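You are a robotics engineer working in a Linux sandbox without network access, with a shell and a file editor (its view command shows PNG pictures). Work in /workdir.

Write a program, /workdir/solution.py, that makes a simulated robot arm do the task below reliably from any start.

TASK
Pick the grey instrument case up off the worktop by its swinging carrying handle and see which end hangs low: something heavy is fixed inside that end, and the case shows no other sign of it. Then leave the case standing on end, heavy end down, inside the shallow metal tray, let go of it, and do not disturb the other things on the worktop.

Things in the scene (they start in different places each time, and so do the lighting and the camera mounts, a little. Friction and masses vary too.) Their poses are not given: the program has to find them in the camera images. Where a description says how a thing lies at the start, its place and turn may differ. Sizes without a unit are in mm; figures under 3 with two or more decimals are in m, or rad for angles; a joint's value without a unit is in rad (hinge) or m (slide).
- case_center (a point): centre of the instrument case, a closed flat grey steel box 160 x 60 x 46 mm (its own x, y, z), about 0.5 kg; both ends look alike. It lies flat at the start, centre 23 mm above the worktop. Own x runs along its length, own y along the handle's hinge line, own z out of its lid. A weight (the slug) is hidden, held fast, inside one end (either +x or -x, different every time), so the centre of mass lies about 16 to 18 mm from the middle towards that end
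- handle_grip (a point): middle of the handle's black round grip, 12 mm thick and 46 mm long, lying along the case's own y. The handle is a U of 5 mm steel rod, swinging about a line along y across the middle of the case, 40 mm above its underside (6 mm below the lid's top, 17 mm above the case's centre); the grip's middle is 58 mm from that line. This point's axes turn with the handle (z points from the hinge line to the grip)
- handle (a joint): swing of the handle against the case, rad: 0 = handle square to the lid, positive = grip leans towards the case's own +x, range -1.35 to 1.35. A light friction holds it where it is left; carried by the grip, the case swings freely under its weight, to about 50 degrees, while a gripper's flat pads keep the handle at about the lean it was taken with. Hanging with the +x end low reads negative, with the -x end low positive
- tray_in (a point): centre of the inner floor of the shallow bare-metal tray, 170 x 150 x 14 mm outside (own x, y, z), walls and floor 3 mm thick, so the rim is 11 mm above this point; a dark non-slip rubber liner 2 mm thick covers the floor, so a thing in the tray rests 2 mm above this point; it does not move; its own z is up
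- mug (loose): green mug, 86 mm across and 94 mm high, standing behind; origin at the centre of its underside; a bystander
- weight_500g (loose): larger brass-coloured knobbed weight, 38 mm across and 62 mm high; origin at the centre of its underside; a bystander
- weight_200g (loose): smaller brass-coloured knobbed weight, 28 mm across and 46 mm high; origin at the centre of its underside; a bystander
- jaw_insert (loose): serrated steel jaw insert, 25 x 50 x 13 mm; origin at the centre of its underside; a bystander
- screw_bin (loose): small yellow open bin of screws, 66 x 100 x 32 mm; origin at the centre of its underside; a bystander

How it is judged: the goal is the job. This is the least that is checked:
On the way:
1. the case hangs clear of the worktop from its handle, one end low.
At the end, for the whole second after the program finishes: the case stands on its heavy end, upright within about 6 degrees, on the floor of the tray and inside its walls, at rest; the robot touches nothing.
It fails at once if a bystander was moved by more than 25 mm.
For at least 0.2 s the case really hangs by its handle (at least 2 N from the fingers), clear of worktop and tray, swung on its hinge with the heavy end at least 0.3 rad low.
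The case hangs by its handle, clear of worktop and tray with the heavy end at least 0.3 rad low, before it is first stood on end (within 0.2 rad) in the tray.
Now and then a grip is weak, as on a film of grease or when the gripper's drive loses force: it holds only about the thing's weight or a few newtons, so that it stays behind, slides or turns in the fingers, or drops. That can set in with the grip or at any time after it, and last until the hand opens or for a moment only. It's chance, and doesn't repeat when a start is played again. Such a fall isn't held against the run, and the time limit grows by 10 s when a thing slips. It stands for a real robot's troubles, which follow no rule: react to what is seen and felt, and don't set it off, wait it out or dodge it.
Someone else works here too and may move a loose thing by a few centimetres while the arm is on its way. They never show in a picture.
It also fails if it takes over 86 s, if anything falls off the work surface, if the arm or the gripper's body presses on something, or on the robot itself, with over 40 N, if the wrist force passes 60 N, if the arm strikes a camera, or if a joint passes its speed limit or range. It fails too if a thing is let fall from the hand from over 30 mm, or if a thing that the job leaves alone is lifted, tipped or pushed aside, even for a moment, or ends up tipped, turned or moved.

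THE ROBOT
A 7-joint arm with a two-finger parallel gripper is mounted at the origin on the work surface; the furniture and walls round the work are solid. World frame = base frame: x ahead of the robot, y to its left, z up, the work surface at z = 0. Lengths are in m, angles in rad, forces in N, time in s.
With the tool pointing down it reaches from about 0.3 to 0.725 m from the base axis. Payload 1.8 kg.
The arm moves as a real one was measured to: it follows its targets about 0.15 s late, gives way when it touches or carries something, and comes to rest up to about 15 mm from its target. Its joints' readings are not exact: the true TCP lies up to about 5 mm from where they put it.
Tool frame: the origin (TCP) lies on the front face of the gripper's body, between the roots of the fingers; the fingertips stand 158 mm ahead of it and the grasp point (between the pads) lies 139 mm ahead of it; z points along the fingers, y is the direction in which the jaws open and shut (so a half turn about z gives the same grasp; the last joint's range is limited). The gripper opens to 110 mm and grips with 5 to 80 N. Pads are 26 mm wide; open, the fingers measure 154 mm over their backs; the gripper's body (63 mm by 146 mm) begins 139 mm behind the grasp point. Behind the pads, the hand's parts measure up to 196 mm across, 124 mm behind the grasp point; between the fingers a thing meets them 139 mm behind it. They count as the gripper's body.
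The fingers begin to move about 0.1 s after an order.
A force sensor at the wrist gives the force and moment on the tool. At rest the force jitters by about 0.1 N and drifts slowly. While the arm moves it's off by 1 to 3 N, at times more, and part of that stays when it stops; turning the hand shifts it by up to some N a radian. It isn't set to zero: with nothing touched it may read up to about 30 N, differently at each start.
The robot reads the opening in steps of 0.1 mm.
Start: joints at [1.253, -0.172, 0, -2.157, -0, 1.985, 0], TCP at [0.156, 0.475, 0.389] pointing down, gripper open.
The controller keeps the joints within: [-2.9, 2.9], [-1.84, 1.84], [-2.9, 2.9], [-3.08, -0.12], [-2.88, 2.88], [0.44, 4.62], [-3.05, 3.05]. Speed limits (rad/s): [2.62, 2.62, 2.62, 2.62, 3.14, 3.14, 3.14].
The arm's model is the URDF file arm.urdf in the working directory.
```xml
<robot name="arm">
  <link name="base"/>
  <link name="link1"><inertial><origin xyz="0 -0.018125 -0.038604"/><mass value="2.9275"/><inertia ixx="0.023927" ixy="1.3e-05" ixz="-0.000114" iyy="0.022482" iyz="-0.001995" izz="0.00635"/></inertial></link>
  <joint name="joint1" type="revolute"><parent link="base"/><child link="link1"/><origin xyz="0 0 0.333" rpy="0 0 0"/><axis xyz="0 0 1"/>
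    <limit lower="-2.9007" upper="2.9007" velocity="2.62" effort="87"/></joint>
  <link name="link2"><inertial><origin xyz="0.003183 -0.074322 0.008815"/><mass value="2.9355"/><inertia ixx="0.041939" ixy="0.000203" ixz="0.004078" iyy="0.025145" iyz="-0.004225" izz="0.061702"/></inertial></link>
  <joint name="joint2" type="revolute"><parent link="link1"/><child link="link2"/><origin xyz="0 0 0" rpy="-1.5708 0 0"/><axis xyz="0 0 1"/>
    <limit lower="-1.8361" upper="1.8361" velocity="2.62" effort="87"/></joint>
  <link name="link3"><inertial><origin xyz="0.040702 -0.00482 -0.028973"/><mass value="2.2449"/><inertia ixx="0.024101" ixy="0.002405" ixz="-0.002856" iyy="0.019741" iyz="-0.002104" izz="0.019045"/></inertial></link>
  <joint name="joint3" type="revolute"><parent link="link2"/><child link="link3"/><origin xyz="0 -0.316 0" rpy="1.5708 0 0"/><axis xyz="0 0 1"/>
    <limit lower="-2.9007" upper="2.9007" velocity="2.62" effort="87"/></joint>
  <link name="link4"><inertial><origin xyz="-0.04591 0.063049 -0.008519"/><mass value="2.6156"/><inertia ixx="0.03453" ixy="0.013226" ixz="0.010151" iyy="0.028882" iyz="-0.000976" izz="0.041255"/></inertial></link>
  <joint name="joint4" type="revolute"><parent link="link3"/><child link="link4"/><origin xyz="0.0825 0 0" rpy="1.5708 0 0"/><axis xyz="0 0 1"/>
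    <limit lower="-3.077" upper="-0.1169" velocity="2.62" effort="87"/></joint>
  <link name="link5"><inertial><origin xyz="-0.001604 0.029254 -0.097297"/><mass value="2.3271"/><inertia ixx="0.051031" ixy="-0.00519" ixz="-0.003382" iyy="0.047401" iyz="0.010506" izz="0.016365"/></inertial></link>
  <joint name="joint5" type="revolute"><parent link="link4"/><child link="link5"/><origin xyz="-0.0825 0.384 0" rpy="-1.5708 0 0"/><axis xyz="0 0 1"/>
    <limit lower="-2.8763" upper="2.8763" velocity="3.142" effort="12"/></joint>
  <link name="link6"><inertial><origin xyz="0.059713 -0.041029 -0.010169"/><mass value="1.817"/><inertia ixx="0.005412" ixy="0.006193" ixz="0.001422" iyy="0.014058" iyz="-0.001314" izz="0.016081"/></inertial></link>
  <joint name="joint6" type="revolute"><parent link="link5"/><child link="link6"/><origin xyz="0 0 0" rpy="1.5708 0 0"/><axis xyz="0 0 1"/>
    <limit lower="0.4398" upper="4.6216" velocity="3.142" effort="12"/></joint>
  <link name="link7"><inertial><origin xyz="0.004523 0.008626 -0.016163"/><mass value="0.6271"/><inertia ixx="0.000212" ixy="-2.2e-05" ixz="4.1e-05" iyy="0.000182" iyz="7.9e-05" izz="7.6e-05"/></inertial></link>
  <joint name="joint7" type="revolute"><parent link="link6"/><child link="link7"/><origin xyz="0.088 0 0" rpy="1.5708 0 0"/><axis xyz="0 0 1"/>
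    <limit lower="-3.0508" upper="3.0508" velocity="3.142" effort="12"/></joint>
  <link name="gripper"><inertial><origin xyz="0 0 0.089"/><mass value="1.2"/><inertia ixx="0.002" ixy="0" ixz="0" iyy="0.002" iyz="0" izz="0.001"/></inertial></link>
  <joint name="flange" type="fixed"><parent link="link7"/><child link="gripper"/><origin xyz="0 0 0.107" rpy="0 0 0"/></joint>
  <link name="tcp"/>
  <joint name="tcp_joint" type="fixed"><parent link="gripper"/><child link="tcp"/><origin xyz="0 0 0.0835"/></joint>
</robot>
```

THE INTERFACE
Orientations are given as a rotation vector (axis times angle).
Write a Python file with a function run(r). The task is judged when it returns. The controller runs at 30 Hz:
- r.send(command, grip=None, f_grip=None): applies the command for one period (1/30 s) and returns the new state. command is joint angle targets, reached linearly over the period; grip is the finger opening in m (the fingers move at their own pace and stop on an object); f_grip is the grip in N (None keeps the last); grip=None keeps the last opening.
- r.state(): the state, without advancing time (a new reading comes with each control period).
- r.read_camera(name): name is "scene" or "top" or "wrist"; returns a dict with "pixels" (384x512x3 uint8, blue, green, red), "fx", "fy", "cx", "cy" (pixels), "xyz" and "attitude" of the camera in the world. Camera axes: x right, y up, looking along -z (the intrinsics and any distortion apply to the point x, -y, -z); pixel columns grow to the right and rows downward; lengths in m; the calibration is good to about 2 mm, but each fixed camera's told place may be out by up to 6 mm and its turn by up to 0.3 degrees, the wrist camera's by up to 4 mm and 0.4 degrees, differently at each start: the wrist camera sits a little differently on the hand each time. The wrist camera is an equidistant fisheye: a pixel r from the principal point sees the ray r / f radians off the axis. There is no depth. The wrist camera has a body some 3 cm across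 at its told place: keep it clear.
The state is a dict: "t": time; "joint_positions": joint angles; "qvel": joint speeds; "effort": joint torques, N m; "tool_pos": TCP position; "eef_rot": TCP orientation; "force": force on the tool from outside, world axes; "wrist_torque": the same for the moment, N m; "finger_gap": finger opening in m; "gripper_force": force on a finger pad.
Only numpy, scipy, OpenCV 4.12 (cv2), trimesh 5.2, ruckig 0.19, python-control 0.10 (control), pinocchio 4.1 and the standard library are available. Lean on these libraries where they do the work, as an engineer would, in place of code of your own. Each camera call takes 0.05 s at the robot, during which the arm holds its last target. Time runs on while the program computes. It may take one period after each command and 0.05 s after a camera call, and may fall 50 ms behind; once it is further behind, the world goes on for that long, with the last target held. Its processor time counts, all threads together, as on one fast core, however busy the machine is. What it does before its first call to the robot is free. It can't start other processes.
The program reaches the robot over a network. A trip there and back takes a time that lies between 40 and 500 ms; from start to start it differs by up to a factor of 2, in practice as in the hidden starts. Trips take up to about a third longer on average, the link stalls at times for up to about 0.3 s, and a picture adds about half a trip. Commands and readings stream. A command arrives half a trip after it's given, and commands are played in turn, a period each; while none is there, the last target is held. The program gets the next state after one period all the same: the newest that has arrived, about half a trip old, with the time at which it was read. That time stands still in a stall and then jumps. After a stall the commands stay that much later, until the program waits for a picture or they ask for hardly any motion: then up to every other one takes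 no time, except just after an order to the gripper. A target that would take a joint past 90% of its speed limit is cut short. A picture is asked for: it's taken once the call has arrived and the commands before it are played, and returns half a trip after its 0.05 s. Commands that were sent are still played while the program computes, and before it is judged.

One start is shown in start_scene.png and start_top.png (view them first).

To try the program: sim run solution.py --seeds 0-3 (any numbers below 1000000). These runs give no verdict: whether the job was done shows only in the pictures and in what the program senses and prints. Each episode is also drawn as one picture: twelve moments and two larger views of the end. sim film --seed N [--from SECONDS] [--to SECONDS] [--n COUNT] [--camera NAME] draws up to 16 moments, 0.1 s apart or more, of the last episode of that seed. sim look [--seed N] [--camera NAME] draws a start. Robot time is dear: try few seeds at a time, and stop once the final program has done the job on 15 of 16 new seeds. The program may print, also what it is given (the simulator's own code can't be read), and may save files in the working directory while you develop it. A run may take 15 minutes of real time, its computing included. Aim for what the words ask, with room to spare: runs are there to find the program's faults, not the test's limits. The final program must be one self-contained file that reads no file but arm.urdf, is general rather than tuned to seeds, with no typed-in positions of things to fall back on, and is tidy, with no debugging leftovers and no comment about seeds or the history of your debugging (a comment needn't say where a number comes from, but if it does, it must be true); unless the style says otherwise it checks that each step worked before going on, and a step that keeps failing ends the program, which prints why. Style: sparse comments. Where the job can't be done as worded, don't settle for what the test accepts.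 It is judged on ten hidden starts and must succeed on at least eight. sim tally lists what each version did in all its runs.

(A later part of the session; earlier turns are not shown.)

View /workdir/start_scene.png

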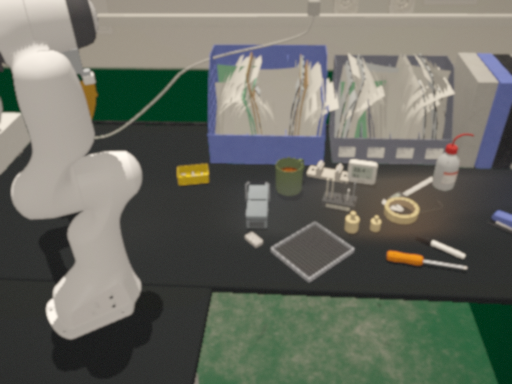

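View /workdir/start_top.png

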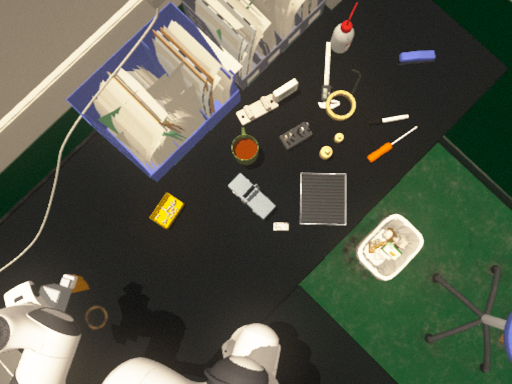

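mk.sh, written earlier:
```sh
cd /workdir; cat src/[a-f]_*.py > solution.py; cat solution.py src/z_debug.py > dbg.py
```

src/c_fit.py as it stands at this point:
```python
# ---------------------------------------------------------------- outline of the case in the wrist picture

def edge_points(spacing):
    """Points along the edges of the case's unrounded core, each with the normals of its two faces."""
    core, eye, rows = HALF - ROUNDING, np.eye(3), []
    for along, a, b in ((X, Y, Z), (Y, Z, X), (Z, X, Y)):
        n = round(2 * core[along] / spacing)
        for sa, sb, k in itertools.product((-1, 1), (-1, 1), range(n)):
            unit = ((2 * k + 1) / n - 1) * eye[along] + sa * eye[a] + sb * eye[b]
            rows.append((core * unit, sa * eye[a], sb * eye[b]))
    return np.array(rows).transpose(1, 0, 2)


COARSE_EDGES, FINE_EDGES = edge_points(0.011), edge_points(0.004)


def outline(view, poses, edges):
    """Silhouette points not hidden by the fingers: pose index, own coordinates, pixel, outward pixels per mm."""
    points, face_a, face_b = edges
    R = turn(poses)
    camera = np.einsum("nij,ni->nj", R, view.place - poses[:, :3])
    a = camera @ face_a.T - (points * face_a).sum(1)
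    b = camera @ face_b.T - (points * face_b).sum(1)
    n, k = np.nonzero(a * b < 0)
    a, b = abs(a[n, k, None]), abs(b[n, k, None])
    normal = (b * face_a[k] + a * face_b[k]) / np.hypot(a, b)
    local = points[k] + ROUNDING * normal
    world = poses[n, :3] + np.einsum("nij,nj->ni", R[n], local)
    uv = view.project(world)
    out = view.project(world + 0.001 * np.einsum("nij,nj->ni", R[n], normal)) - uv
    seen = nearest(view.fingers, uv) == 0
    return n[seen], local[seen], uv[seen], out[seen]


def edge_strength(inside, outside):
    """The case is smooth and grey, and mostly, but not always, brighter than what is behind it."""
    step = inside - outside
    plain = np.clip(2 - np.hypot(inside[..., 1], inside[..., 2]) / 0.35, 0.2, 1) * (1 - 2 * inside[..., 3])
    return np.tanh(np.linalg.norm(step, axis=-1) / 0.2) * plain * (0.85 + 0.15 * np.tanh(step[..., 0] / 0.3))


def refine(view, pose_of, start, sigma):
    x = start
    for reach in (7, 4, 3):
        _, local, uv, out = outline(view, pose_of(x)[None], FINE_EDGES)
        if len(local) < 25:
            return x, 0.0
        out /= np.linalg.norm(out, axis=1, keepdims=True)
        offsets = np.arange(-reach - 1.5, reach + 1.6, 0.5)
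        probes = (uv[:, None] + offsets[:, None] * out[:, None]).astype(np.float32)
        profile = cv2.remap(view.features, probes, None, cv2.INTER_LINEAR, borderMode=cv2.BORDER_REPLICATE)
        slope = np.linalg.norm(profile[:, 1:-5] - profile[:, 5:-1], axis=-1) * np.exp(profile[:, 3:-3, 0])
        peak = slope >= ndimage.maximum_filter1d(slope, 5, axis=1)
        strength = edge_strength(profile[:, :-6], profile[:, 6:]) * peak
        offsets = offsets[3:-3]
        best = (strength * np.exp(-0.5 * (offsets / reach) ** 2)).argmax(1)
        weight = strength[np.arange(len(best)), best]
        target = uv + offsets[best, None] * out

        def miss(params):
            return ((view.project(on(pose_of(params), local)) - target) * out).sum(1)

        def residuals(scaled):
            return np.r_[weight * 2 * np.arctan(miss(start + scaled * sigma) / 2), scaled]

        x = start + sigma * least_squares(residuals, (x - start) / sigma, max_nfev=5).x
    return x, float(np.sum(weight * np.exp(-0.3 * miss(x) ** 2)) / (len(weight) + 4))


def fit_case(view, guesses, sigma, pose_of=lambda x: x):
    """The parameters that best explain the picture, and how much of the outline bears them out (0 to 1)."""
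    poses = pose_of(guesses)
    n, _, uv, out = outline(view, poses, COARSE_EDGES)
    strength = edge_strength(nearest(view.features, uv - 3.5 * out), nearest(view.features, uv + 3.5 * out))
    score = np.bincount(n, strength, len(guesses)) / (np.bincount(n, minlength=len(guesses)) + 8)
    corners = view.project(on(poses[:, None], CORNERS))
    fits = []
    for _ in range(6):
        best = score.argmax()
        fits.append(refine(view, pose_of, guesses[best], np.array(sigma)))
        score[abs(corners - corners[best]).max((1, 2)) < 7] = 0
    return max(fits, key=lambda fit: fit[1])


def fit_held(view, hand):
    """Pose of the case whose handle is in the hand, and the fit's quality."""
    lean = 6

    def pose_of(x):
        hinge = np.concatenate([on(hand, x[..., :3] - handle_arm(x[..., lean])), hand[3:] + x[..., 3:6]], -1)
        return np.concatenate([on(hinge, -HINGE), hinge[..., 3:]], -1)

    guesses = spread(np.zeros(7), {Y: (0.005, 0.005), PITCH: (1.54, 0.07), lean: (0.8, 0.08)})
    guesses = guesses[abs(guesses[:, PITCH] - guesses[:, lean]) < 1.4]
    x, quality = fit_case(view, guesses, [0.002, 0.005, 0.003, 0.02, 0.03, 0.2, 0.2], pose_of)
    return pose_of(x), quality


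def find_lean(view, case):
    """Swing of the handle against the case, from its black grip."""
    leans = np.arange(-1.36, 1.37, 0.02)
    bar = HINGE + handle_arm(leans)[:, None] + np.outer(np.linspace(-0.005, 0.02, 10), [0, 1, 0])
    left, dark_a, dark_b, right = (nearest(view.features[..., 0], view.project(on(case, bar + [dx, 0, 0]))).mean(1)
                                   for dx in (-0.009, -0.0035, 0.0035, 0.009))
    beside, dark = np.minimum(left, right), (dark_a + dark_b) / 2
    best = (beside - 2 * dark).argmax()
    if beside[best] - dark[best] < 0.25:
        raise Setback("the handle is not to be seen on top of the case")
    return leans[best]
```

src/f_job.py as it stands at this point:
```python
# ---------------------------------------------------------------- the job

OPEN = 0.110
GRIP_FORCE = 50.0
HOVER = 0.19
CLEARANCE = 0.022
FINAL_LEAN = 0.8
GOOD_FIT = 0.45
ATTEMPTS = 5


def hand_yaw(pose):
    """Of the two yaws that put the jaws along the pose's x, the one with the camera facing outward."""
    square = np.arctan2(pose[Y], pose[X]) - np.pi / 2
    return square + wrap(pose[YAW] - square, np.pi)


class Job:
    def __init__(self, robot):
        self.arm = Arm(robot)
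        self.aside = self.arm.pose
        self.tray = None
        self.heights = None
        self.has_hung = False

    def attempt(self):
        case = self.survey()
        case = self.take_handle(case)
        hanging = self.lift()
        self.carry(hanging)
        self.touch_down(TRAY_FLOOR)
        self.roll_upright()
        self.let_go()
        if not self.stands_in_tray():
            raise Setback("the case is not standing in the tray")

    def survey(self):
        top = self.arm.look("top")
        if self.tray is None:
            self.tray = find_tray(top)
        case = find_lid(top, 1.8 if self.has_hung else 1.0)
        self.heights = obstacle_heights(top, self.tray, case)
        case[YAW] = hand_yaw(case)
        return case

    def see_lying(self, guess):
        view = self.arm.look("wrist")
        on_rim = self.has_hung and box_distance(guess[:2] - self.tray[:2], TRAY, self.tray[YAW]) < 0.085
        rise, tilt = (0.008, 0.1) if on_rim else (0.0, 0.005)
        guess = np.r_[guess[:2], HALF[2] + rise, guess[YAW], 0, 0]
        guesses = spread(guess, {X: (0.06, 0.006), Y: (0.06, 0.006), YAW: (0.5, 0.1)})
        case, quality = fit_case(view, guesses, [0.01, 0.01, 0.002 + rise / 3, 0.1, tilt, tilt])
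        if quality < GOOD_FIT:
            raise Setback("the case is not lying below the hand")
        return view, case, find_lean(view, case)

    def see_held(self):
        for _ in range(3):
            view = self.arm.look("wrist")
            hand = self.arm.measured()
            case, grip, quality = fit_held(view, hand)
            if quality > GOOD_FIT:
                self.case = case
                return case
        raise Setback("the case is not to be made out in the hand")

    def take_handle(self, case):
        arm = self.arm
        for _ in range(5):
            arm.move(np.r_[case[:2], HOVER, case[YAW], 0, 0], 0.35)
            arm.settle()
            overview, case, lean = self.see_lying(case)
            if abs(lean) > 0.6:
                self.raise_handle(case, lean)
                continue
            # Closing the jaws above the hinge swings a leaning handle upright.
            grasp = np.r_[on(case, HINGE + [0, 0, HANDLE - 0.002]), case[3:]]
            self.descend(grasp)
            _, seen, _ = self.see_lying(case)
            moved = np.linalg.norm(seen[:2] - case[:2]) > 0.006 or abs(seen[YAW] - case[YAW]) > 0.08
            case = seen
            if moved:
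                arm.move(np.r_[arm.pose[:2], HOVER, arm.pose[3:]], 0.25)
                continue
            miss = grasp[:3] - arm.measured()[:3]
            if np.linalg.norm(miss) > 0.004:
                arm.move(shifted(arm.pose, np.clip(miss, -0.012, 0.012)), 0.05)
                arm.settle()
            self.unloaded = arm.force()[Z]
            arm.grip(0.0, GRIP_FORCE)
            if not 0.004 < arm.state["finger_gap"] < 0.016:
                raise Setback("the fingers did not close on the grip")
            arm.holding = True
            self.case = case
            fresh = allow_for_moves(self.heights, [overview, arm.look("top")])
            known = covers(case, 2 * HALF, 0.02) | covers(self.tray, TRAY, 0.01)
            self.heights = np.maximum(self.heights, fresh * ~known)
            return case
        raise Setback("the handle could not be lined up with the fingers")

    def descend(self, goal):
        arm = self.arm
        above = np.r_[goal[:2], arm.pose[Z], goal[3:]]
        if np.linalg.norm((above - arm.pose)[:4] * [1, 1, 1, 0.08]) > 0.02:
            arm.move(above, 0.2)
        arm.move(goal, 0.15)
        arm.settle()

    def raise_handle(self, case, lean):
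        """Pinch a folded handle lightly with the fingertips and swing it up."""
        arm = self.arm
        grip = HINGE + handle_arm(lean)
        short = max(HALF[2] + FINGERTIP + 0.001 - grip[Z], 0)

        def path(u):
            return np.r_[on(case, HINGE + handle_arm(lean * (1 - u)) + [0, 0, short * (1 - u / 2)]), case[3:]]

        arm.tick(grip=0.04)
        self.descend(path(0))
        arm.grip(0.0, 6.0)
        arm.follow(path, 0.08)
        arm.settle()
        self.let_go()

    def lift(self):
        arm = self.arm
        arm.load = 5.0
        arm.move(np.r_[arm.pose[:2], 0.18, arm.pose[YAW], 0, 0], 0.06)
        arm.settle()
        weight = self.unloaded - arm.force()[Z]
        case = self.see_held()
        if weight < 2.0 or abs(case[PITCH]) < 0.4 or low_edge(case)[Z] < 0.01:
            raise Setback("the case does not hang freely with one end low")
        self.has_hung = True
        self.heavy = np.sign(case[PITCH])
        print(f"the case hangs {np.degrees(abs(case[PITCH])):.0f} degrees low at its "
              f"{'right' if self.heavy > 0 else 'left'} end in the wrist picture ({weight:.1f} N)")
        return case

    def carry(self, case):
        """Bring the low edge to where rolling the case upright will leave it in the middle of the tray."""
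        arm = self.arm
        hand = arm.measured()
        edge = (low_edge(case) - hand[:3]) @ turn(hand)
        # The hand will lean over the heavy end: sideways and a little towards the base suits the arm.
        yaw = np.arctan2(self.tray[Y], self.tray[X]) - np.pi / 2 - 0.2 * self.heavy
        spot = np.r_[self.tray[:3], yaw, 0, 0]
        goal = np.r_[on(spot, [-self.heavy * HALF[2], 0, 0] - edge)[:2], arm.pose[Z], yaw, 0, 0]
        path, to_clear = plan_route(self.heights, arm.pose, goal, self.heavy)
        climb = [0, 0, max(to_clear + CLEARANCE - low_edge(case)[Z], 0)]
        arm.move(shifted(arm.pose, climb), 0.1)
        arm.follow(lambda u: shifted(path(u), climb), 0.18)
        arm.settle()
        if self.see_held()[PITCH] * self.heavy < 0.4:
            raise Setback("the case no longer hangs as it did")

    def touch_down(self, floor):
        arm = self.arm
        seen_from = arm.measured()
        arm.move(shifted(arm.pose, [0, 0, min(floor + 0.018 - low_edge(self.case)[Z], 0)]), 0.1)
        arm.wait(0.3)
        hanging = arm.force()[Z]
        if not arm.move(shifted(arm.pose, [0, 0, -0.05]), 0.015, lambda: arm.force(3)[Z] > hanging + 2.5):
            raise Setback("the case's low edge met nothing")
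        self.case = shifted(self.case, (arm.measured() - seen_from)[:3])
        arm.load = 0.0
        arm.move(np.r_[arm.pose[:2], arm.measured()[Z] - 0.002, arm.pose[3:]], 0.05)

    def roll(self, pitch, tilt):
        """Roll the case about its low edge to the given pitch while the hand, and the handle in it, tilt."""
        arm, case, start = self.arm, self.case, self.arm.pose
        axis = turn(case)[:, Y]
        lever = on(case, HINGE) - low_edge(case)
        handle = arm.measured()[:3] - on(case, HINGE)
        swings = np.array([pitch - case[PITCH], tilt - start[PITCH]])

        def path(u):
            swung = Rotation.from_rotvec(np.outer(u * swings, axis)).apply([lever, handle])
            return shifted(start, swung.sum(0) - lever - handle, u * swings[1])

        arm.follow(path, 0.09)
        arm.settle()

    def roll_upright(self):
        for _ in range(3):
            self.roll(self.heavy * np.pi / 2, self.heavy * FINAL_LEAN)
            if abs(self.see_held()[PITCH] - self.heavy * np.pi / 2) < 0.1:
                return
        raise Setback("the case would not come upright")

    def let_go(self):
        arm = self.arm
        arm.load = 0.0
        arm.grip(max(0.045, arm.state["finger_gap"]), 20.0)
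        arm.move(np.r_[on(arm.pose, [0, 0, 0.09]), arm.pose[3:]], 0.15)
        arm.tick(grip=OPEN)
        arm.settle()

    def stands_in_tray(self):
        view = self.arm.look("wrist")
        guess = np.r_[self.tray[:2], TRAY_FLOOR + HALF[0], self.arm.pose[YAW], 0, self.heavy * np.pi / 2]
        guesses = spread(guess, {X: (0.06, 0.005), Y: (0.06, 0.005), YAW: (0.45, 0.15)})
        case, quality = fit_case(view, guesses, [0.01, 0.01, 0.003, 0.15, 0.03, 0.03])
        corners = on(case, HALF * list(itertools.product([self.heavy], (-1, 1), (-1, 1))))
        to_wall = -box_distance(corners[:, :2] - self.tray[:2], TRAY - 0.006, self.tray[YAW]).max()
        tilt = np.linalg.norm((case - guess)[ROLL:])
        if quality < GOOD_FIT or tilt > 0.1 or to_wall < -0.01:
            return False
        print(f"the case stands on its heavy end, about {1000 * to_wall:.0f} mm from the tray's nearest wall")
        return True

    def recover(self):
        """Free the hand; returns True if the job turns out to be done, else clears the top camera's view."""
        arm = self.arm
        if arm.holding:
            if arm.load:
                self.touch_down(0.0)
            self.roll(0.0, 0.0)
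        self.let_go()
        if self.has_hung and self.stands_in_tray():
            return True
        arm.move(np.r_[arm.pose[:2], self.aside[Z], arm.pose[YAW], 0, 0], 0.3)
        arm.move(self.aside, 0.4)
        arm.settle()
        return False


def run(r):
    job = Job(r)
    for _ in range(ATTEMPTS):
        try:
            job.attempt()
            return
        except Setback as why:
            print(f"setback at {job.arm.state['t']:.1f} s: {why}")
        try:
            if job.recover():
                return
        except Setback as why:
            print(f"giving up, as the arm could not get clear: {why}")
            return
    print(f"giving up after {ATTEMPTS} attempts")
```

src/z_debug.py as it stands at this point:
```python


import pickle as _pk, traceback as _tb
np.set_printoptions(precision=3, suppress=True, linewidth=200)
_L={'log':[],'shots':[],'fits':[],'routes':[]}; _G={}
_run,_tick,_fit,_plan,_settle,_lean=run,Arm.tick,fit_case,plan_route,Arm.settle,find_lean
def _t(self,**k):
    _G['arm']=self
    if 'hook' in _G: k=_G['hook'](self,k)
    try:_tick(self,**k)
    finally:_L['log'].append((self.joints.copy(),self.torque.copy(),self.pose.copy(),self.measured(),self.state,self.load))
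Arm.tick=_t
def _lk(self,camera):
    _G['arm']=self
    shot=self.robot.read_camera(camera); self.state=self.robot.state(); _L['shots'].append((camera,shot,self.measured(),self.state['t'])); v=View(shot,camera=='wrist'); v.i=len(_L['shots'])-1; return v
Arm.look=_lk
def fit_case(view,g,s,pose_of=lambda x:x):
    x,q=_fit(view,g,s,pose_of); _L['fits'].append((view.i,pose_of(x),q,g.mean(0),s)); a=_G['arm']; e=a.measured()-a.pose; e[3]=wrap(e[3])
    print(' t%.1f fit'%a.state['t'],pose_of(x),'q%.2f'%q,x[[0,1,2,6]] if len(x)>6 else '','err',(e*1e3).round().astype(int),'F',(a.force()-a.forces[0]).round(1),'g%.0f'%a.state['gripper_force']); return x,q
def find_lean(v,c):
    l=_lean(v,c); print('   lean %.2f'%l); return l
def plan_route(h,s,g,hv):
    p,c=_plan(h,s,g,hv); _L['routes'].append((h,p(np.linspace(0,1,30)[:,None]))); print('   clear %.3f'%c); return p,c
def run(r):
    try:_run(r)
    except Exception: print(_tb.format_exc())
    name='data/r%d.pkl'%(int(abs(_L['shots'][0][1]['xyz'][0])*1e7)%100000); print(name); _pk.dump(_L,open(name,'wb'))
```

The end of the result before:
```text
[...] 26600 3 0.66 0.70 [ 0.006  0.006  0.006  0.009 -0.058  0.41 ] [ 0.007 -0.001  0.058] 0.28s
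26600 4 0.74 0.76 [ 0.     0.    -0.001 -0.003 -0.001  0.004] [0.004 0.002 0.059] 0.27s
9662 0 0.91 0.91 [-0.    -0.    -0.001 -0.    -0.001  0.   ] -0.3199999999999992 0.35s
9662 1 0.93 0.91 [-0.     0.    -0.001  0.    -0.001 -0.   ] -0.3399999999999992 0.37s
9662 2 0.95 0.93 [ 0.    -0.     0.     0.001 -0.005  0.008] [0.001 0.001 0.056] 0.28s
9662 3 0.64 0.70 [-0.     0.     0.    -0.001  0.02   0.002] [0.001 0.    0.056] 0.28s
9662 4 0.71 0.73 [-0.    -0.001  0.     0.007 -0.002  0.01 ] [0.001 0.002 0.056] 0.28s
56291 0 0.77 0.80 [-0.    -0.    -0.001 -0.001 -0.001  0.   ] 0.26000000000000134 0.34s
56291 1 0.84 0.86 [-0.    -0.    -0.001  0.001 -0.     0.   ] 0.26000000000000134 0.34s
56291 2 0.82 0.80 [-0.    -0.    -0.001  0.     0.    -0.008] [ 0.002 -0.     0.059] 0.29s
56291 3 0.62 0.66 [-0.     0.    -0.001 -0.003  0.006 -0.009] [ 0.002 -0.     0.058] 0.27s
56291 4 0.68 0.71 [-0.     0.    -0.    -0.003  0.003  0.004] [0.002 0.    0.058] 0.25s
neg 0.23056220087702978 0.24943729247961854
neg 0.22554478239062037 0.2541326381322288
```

```bash
cd /workdir; python3 - <<'E'
s=open('src/c_fit.py').read()
s=s.replace("def fit_case(view, guesses, sigma, pose_of=lambda x: x):","def fit_case(view, guesses, sigma, pose_of=lambda x: x, penalty=lambda x: 0):")
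s=s.replace("""    corners = view.project(on(poses[:, None], CORNERS))
""","""    score -= penalty(guesses)
    corners = view.project(on(poses[:, None], CORNERS))
""").replace("< 7] = 0","< 7] = -np.inf").replace("key=lambda fit: fit[1])","key=lambda fit: fit[1] - penalty(fit[0]))")
s=s.replace('''def fit_held(view, hand):
    """Pose of the case whose handle is in the hand, and the fit's quality."""''','''def fit_held(view, hand, expected_pitch, trust):
    """Pose of the case whose handle is in the hand, and the fit's quality."""''')
s=s.replace("""    guesses = spread(np.zeros(7)""","""    def penalty(x):
        return trust * abs(hand[PITCH] + x[..., PITCH] - expected_pitch) + 0.1 * abs(x[..., lean])

    guesses = spread(np.zeros(7)""").replace("0.2, 0.2], pose_of)","0.2, 0.2], pose_of, penalty)")
open('src/c_fit.py','w').write(s)

s=open('src/f_job.py').read()
a=s.index("class Job:"); b=s.index("    def see_lying")
s=s[:a]+'''class Job:
    def __init__(self, robot):
        self.arm = Arm(robot)
        self.aside = self.arm.pose
        self.first_views = self.views = [self.arm.look("top"), self.arm.look("scene")]
        self.tray = find_tray(self.views[0])
        self.first_case = self.case = find_lid(self.views[0])
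        self.heights = None
        self.unloaded = None
        self.heavy = None

    def attempt(self):
        self.take_handle()
        self.lift()
        self.carry()
        self.touch_down(TRAY_FLOOR)
        self.roll_upright()

'''+s[b:]
s=s.replace("on_rim = self.has_hung and box","on_rim = self.heavy and box").replace("        self.has_hung = True\n","")
s=s.replace('''    def see_held(self):
        for _ in range(3):
            view = self.arm.look("wrist")
            hand = self.arm.measured()
            case, grip, quality = fit_held(view, hand)
''','''    def see_held(self, expected_pitch=0.0, trust=0.0):
        for _ in range(2):
            view = self.arm.look("wrist")
            case, quality = fit_held(view, self.arm.measured(), expected_pitch, trust)
            self.arm.tick()
''')
s=s.replace("""    def take_handle(self, case):
        arm = self.arm
""","""    def take_handle(self):
        arm = self.arm
        self.heights = obstacle_heights(self.views[0], self.tray, self.case)
        case = np.r_[self.case[:3], hand_yaw(self.case), 0, 0]
""").replace("""fresh * ~known)
            return case""","""fresh * ~known)
            return""").replace("""N)")
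        return case
""","""N)")
""").replace("def carry(self, case):","def carry(self):").replace("""        arm = self.arm
        hand = arm.measured()
        edge""","""        arm, case = self.arm, self.case
        hand = arm.measured()
        edge""").replace("self.see_held()[PITCH] * self.heavy","self.see_held(case[PITCH], 0.5)[PITCH] * self.heavy")
s=s.replace("GOOD_FIT = 0.45","GOOD_FIT = 0.35").replace("ATTEMPTS = 5","ATTEMPTS = 4")
a=s.index("    def roll_upright")
s=s[:a]+'''    def roll_upright(self):
        upright = self.heavy * np.pi / 2
        for tolerance in (0.1, 0.12, 0.15):
            self.roll(upright, self.heavy * FINAL_LEAN)
            if abs(self.see_held(upright, 0.12)[PITCH] - upright) < tolerance:
                return
        raise Setback("the case would not come upright")

    def lay_down(self):
        if self.arm.load:
            self.touch_down(0.0)
        self.roll(0.0, 0.0)

    def let_go(self):
        arm = self.arm
        arm.load = 0.0
        arm.grip(max(0.045, arm.state["finger_gap"]), 20.0)
        arm.move(np.r_[on(arm.pose, [0, 0, 0.07]), arm.pose[3:]], 0.2)
        arm.tick(grip=OPEN)

    def step_back_and_look(self):
        arm = self.arm
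        arm.move(np.r_[arm.pose[:2], self.aside[Z], arm.pose[YAW], 0, arm.pose[PITCH] / 2], 0.3)
        arm.move(self.aside, 0.45)
        arm.settle()
        self.views = [arm.look("top"), arm.look("scene")]
        self.case = find_again(self.views, self.first_views, self.first_case)

    def room_to_wall(self):
        corners = on(self.case, CORNERS)[:, :2]
        return -box_distance(corners - self.tray[:2], TRAY - 0.006, self.tray[YAW]).max()

    def work(self):
        for _ in range(ATTEMPTS):
            try:
                self.attempt()
            except Setback as why:
                print(f"setback at {self.arm.state['t']:.1f} s: {why}")
                if self.arm.holding:
                    self.lay_down()
            self.let_go()
            self.step_back_and_look()
            if self.case[PITCH] == 0:
                print("the case is lying flat")
            elif self.room_to_wall() > -0.005:
                print(f"done: the case stands in the tray, {1000 * self.room_to_wall():.0f} mm from the nearest wall")
                return
            else:
                raise Setback("the case stands on end outside the tray")
        raise Setback(f"{ATTEMPTS} attempts have failed")


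def run(r):
    try:
        Job(r).work()
    except Setback as why:
        print(f"giving up: {why}")
'''
open('src/f_job.py','w').write(s)
s=open('src/z_debug.py').read()
s=s.replace("def fit_case(view,g,s,pose_of=lambda x:x):","def fit_case(view,g,s,pose_of=lambda x:x,pen=lambda x:0):").replace("_fit(view,g,s,pose_of)","_fit(view,g,s,pose_of,pen)")
s+='''
_fa=find_again
def find_again(*a):
    c=_fa(*a); print('   again',c); return c
def _inject(method,delay,kind):
    orig=getattr(Job,method)
    def w(self,*a):
        _G.setdefault('n',0); return orig(self,*a)
    setattr(Job,method,w)
    def hook(arm,k):
        if 'n' not in _G: return k
        _G['n']+=1; n=_G['n']-int(delay*30)
        if kind=='drop':
            if n==1: return dict(grip=0.0135)
            if n==10: return dict(grip=0.0)
        if kind=='weak' and n==1: return dict(grip=0.0,f_grip=5.0)
        return k
    _G['hook']=hook
'''
open('src/z_debug.py','w').write(s)
E
sh mk.sh; cat > inj.sh <<'E'
cd /workdir; (cat dbg.py; echo "_inject('$2',$3,'$4')") > inj_$1.py; sim run inj_$1.py --seeds $1-$1
E
(sh inj.sh 5 carry 1.0 drop; sh inj.sh 7 touch_down 0.3 drop; sh inj.sh 8 lift 0 weak) | tee /tmp/out; python3 show.py $(grep -o 'data/r[0-9]*' /tmp/out | cut -c7-)
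```

View /tmp/m.png

```text
seed 5: ran (58.25 s, 2.64 s of it while the program computed)
  peaks (forces smoothed over 0.04 s; joint_speed as a share of its limit): {'wrist_N': 6.52, 'joint_speed': 0.39}
  printed:
     t3.7 fit [ 0.564  0.158  0.02  -0.518 -0.004 -0.   ] q0.85  err [ 1  1 -1  1  2  3] F [-0.  -0.4 -0.1] g0
       lean 0.32
     t6.1 fit [ 0.564  0.16   0.021 -0.52  -0.001 -0.001] q0.90  err [-1  1 -2 -2  0  5] F [ 0.5 -0.8 -0.2] g0
       lean 0.32
     t10.2 fit [ 0.574  0.155  0.112 -0.519  0.006 -0.747] q0.85 [-0.     0.001  0.004 -0.001] err [ 0  1 -1  0  3  4] F [ 0.4 -0.1 -5.6] g50
    the case hangs 43 degrees low at its left end in the wrist picture (5.4 N)
       clear 0.014
    setback at 12.0 s: the handle slipped out of the fingers
       again [ 0.555 -0.006  0.023  1.9    0.     0.   ]
    the case is lying flat
     t21.0 fit [ 0.563 -0.008  0.02  -1.299 -0.001 -0.   ] q0.69  err [ 2  1 -1 11  2  4] F [ 0.5 -0.5  0. ] g0
       lean 1.14
     t30.5 fit [ 0.564 -0.009  0.02  -1.291 -0.003  0.   ] q0.84  err [ 0  1  2 -1  3  2] F [ 0.7 -0.3  0.1] g0
       lean 0.06
     t32.8 fit [ 0.564 -0.007  0.021 -1.286  0.001 -0.002] q0.89  err [ 0  1 -2 -1 -2  4] F [ 0.4 -0.4  0.1] g0
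       lean 0.08
     t36.8 fit [ 0.567 -0.011  0.11  -1.274 -0.018 -0.876] q0.77 [-0.     0.001 -0.001  0.16 ] err [ 1  1 -1  0  2  2] F [ 0.7 -0.1 -5.6] g50
    the case hangs 50 degrees low at its left end in the wrist picture (5.6 N)
       clear 0.014
     t40.5 fit [ 0.515 -0.272  0.112 -1.748 -0.008 -0.878] q0.50 [-0.    -0.003 -0.     0.161] err [ 0 -1 -1  9  3  4] F [ 0.4 -0.5 -5.5] g50
     t49.3 fit [ 0.529 -0.216  0.086 -1.756  0.021 -1.528] q0.56 [-0.     0.     0.003 -0.025] err [ 2  5  1 -2  6 11] F [-0.3  2.6  2.5] g50
       again [ 0.525 -0.213  0.085  1.35   0.     1.571]
    done: the case stands in the tray, 44 mm from the nearest wall
    data/r482.pkl
seed 5 drawn, picture: /workdir/pics/film_10_5.png
1 run
seed 7: ran (61.29 s, 2.61 s of it while the program computed)
  peaks (forces smoothed over 0.04 s; joint_speed as a share of its limit): {'wrist_N': 6.45, 'joint_speed': 0.41}
  printed:
     t3.6 fit [ 0.473  0.207  0.023 -1.657 -0.001  0.   ] q0.88  err [ 1  1 -1  3  2  2] F [ 0.  -0.3 -0.1] g0
       lean -0.22
     t6.0 fit [ 0.473  0.209  0.023 -1.65   0.002 -0.   ] q0.89  err [ 0  0 -1  2 -3 -1] F [-0.1 -0.1 -0.1] g0
       lean -0.22
     t10.0 fit [ 0.472  0.196  0.112 -1.646  0.008 -0.768] q0.91 [ 0.    -0.     0.003 -0.001] err [ 0  1 -1  3  1  3] F [-0.4 -0.1 -5.5] g50
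    the case hangs 44 degrees low at its left end in the wrist picture (5.3 N)
       clear 0.014
     t14.4 fit [ 0.514 -0.274  0.112 -1.746 -0.004 -0.794] q0.69 [-0.    -0.     0.003 -0.008] err [ 1  0 -1  0  2  2] F [-0.1 -0.6 -5.7] g50
    setback at 15.6 s: the handle slipped out of the fingers
       again [ 0.51  -0.327  0.023  1.4    0.     0.   ]
    the case is lying flat
     t26.4 fit [ 0.504 -0.327  0.032 -1.744 -0.008  0.114] q0.76  err [ 2 -1 -1  2  2  3] F [-0.2 -0.2 -0.1] g0
       lean 1.08
     t35.9 fit [ 0.504 -0.328  0.03  -1.724  0.01   0.108] q0.78  err [ 1  3  0  3 -1  4] F [-0.1 -0.4 -0.1] g0
       lean 0.06
     t38.2 fit [ 0.505 -0.327  0.032 -1.706  0.001  0.081] q0.77  err [-1  0 -2 -1  0  3] F [-0.  -0.4 -0.4] g0
       lean 0.12
     t42.1 fit [ 0.504 -0.346  0.114 -1.708 -0.007 -0.791] q0.80 [0.    0.002 0.006 0.019] err [ 1  0 -1  2  3  5] F [-0.4 -0.2 -5.5] g50
    the case hangs 45 degrees low at its left end in the wrist picture (5.1 N)
       clear 0.019
     t44.4 fit [ 0.515 -0.271  0.114 -1.738 -0.021 -0.779] q0.69 [-0.     0.001  0.005  0.005] err [ 0  1 -1  2 -3  4] F [-0.2 -0.1 -5.8] g50
     t52.7 fit [ 0.526 -0.208  0.087 -1.75   0.005 -1.557] q0.68 [-0.     0.002  0.005 -0.01 ] err [ 1  2  0 -3  4  4] F [-1.   0.5  1.5] g50
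       again [ 0.528 -0.216  0.085  2.25   0.     1.571]
    done: the case stands in the tray, 29 mm from the nearest wall
    data/r47590.pkl
seed 7 drawn, picture: /workdir/pics/film_11_7.png
1 run
seed 8: ran (33.79 s, 1.82 s of it while the program computed)
  peaks (forces smoothed over 0.04 s; joint_speed as a share of its limit): {'wrist_N': 5.77, 'joint_speed': 0.51}
  printed:
     t3.7 fit [ 0.488  0.095  0.023 -0.477 -0.001 -0.001] q0.82  err [ 2  1 -1 -1  4  1] F [ 0.3  0.2 -0.2] g0
       lean -0.28
     t6.0 fit [ 0.488  0.097  0.023 -0.477 -0.004 -0.   ] q0.85  err [-1  0 -2  2 -1  6] F [ 0.2  0.6 -0. ] g0
       lean -0.28
     t10.0 fit [ 0.482  0.1    0.112 -0.488 -0.034  0.873] q0.76 [-0.     0.001  0.001 -0.113] err [-1  1 -1  1  4  3] F [-0.   0.7 -5.6] g5
    the case hangs 50 degrees low at its right end in the wrist picture (5.6 N)
       clear 0.014
     t14.4 fit [ 0.565 -0.228  0.111 -2.255 -0.041  0.893] q0.59 [-0.     0.001 -0.    -0.106] err [ 1  0 -1  3  2  2] F [ 0.2  1.4 -5.5] g5
     t23.0 fit [ 0.535 -0.259  0.087 -2.242 -0.023  1.364] q0.66 [-0.    -0.001  0.     0.185] err [-1 -3 -3  2  5 -7] F [-0.3  0.6 -0.6] g5
     t24.8 fit [ 0.527 -0.27   0.084 -2.248 -0.025  1.542] q0.67 [ 0.    -0.002 -0.001  0.185] err [ 1 -1 -2  1  5 -2] F [ 0.4  1.7 -1.1] g5
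       again [ 0.537 -0.282  0.085  2.4    0.     1.571]
    done: the case stands in the tray, 22 mm from the nearest wall
    data/r89199.pkl
seed 8 drawn, picture: /workdir/pics/film_12_8.png
1 run
```

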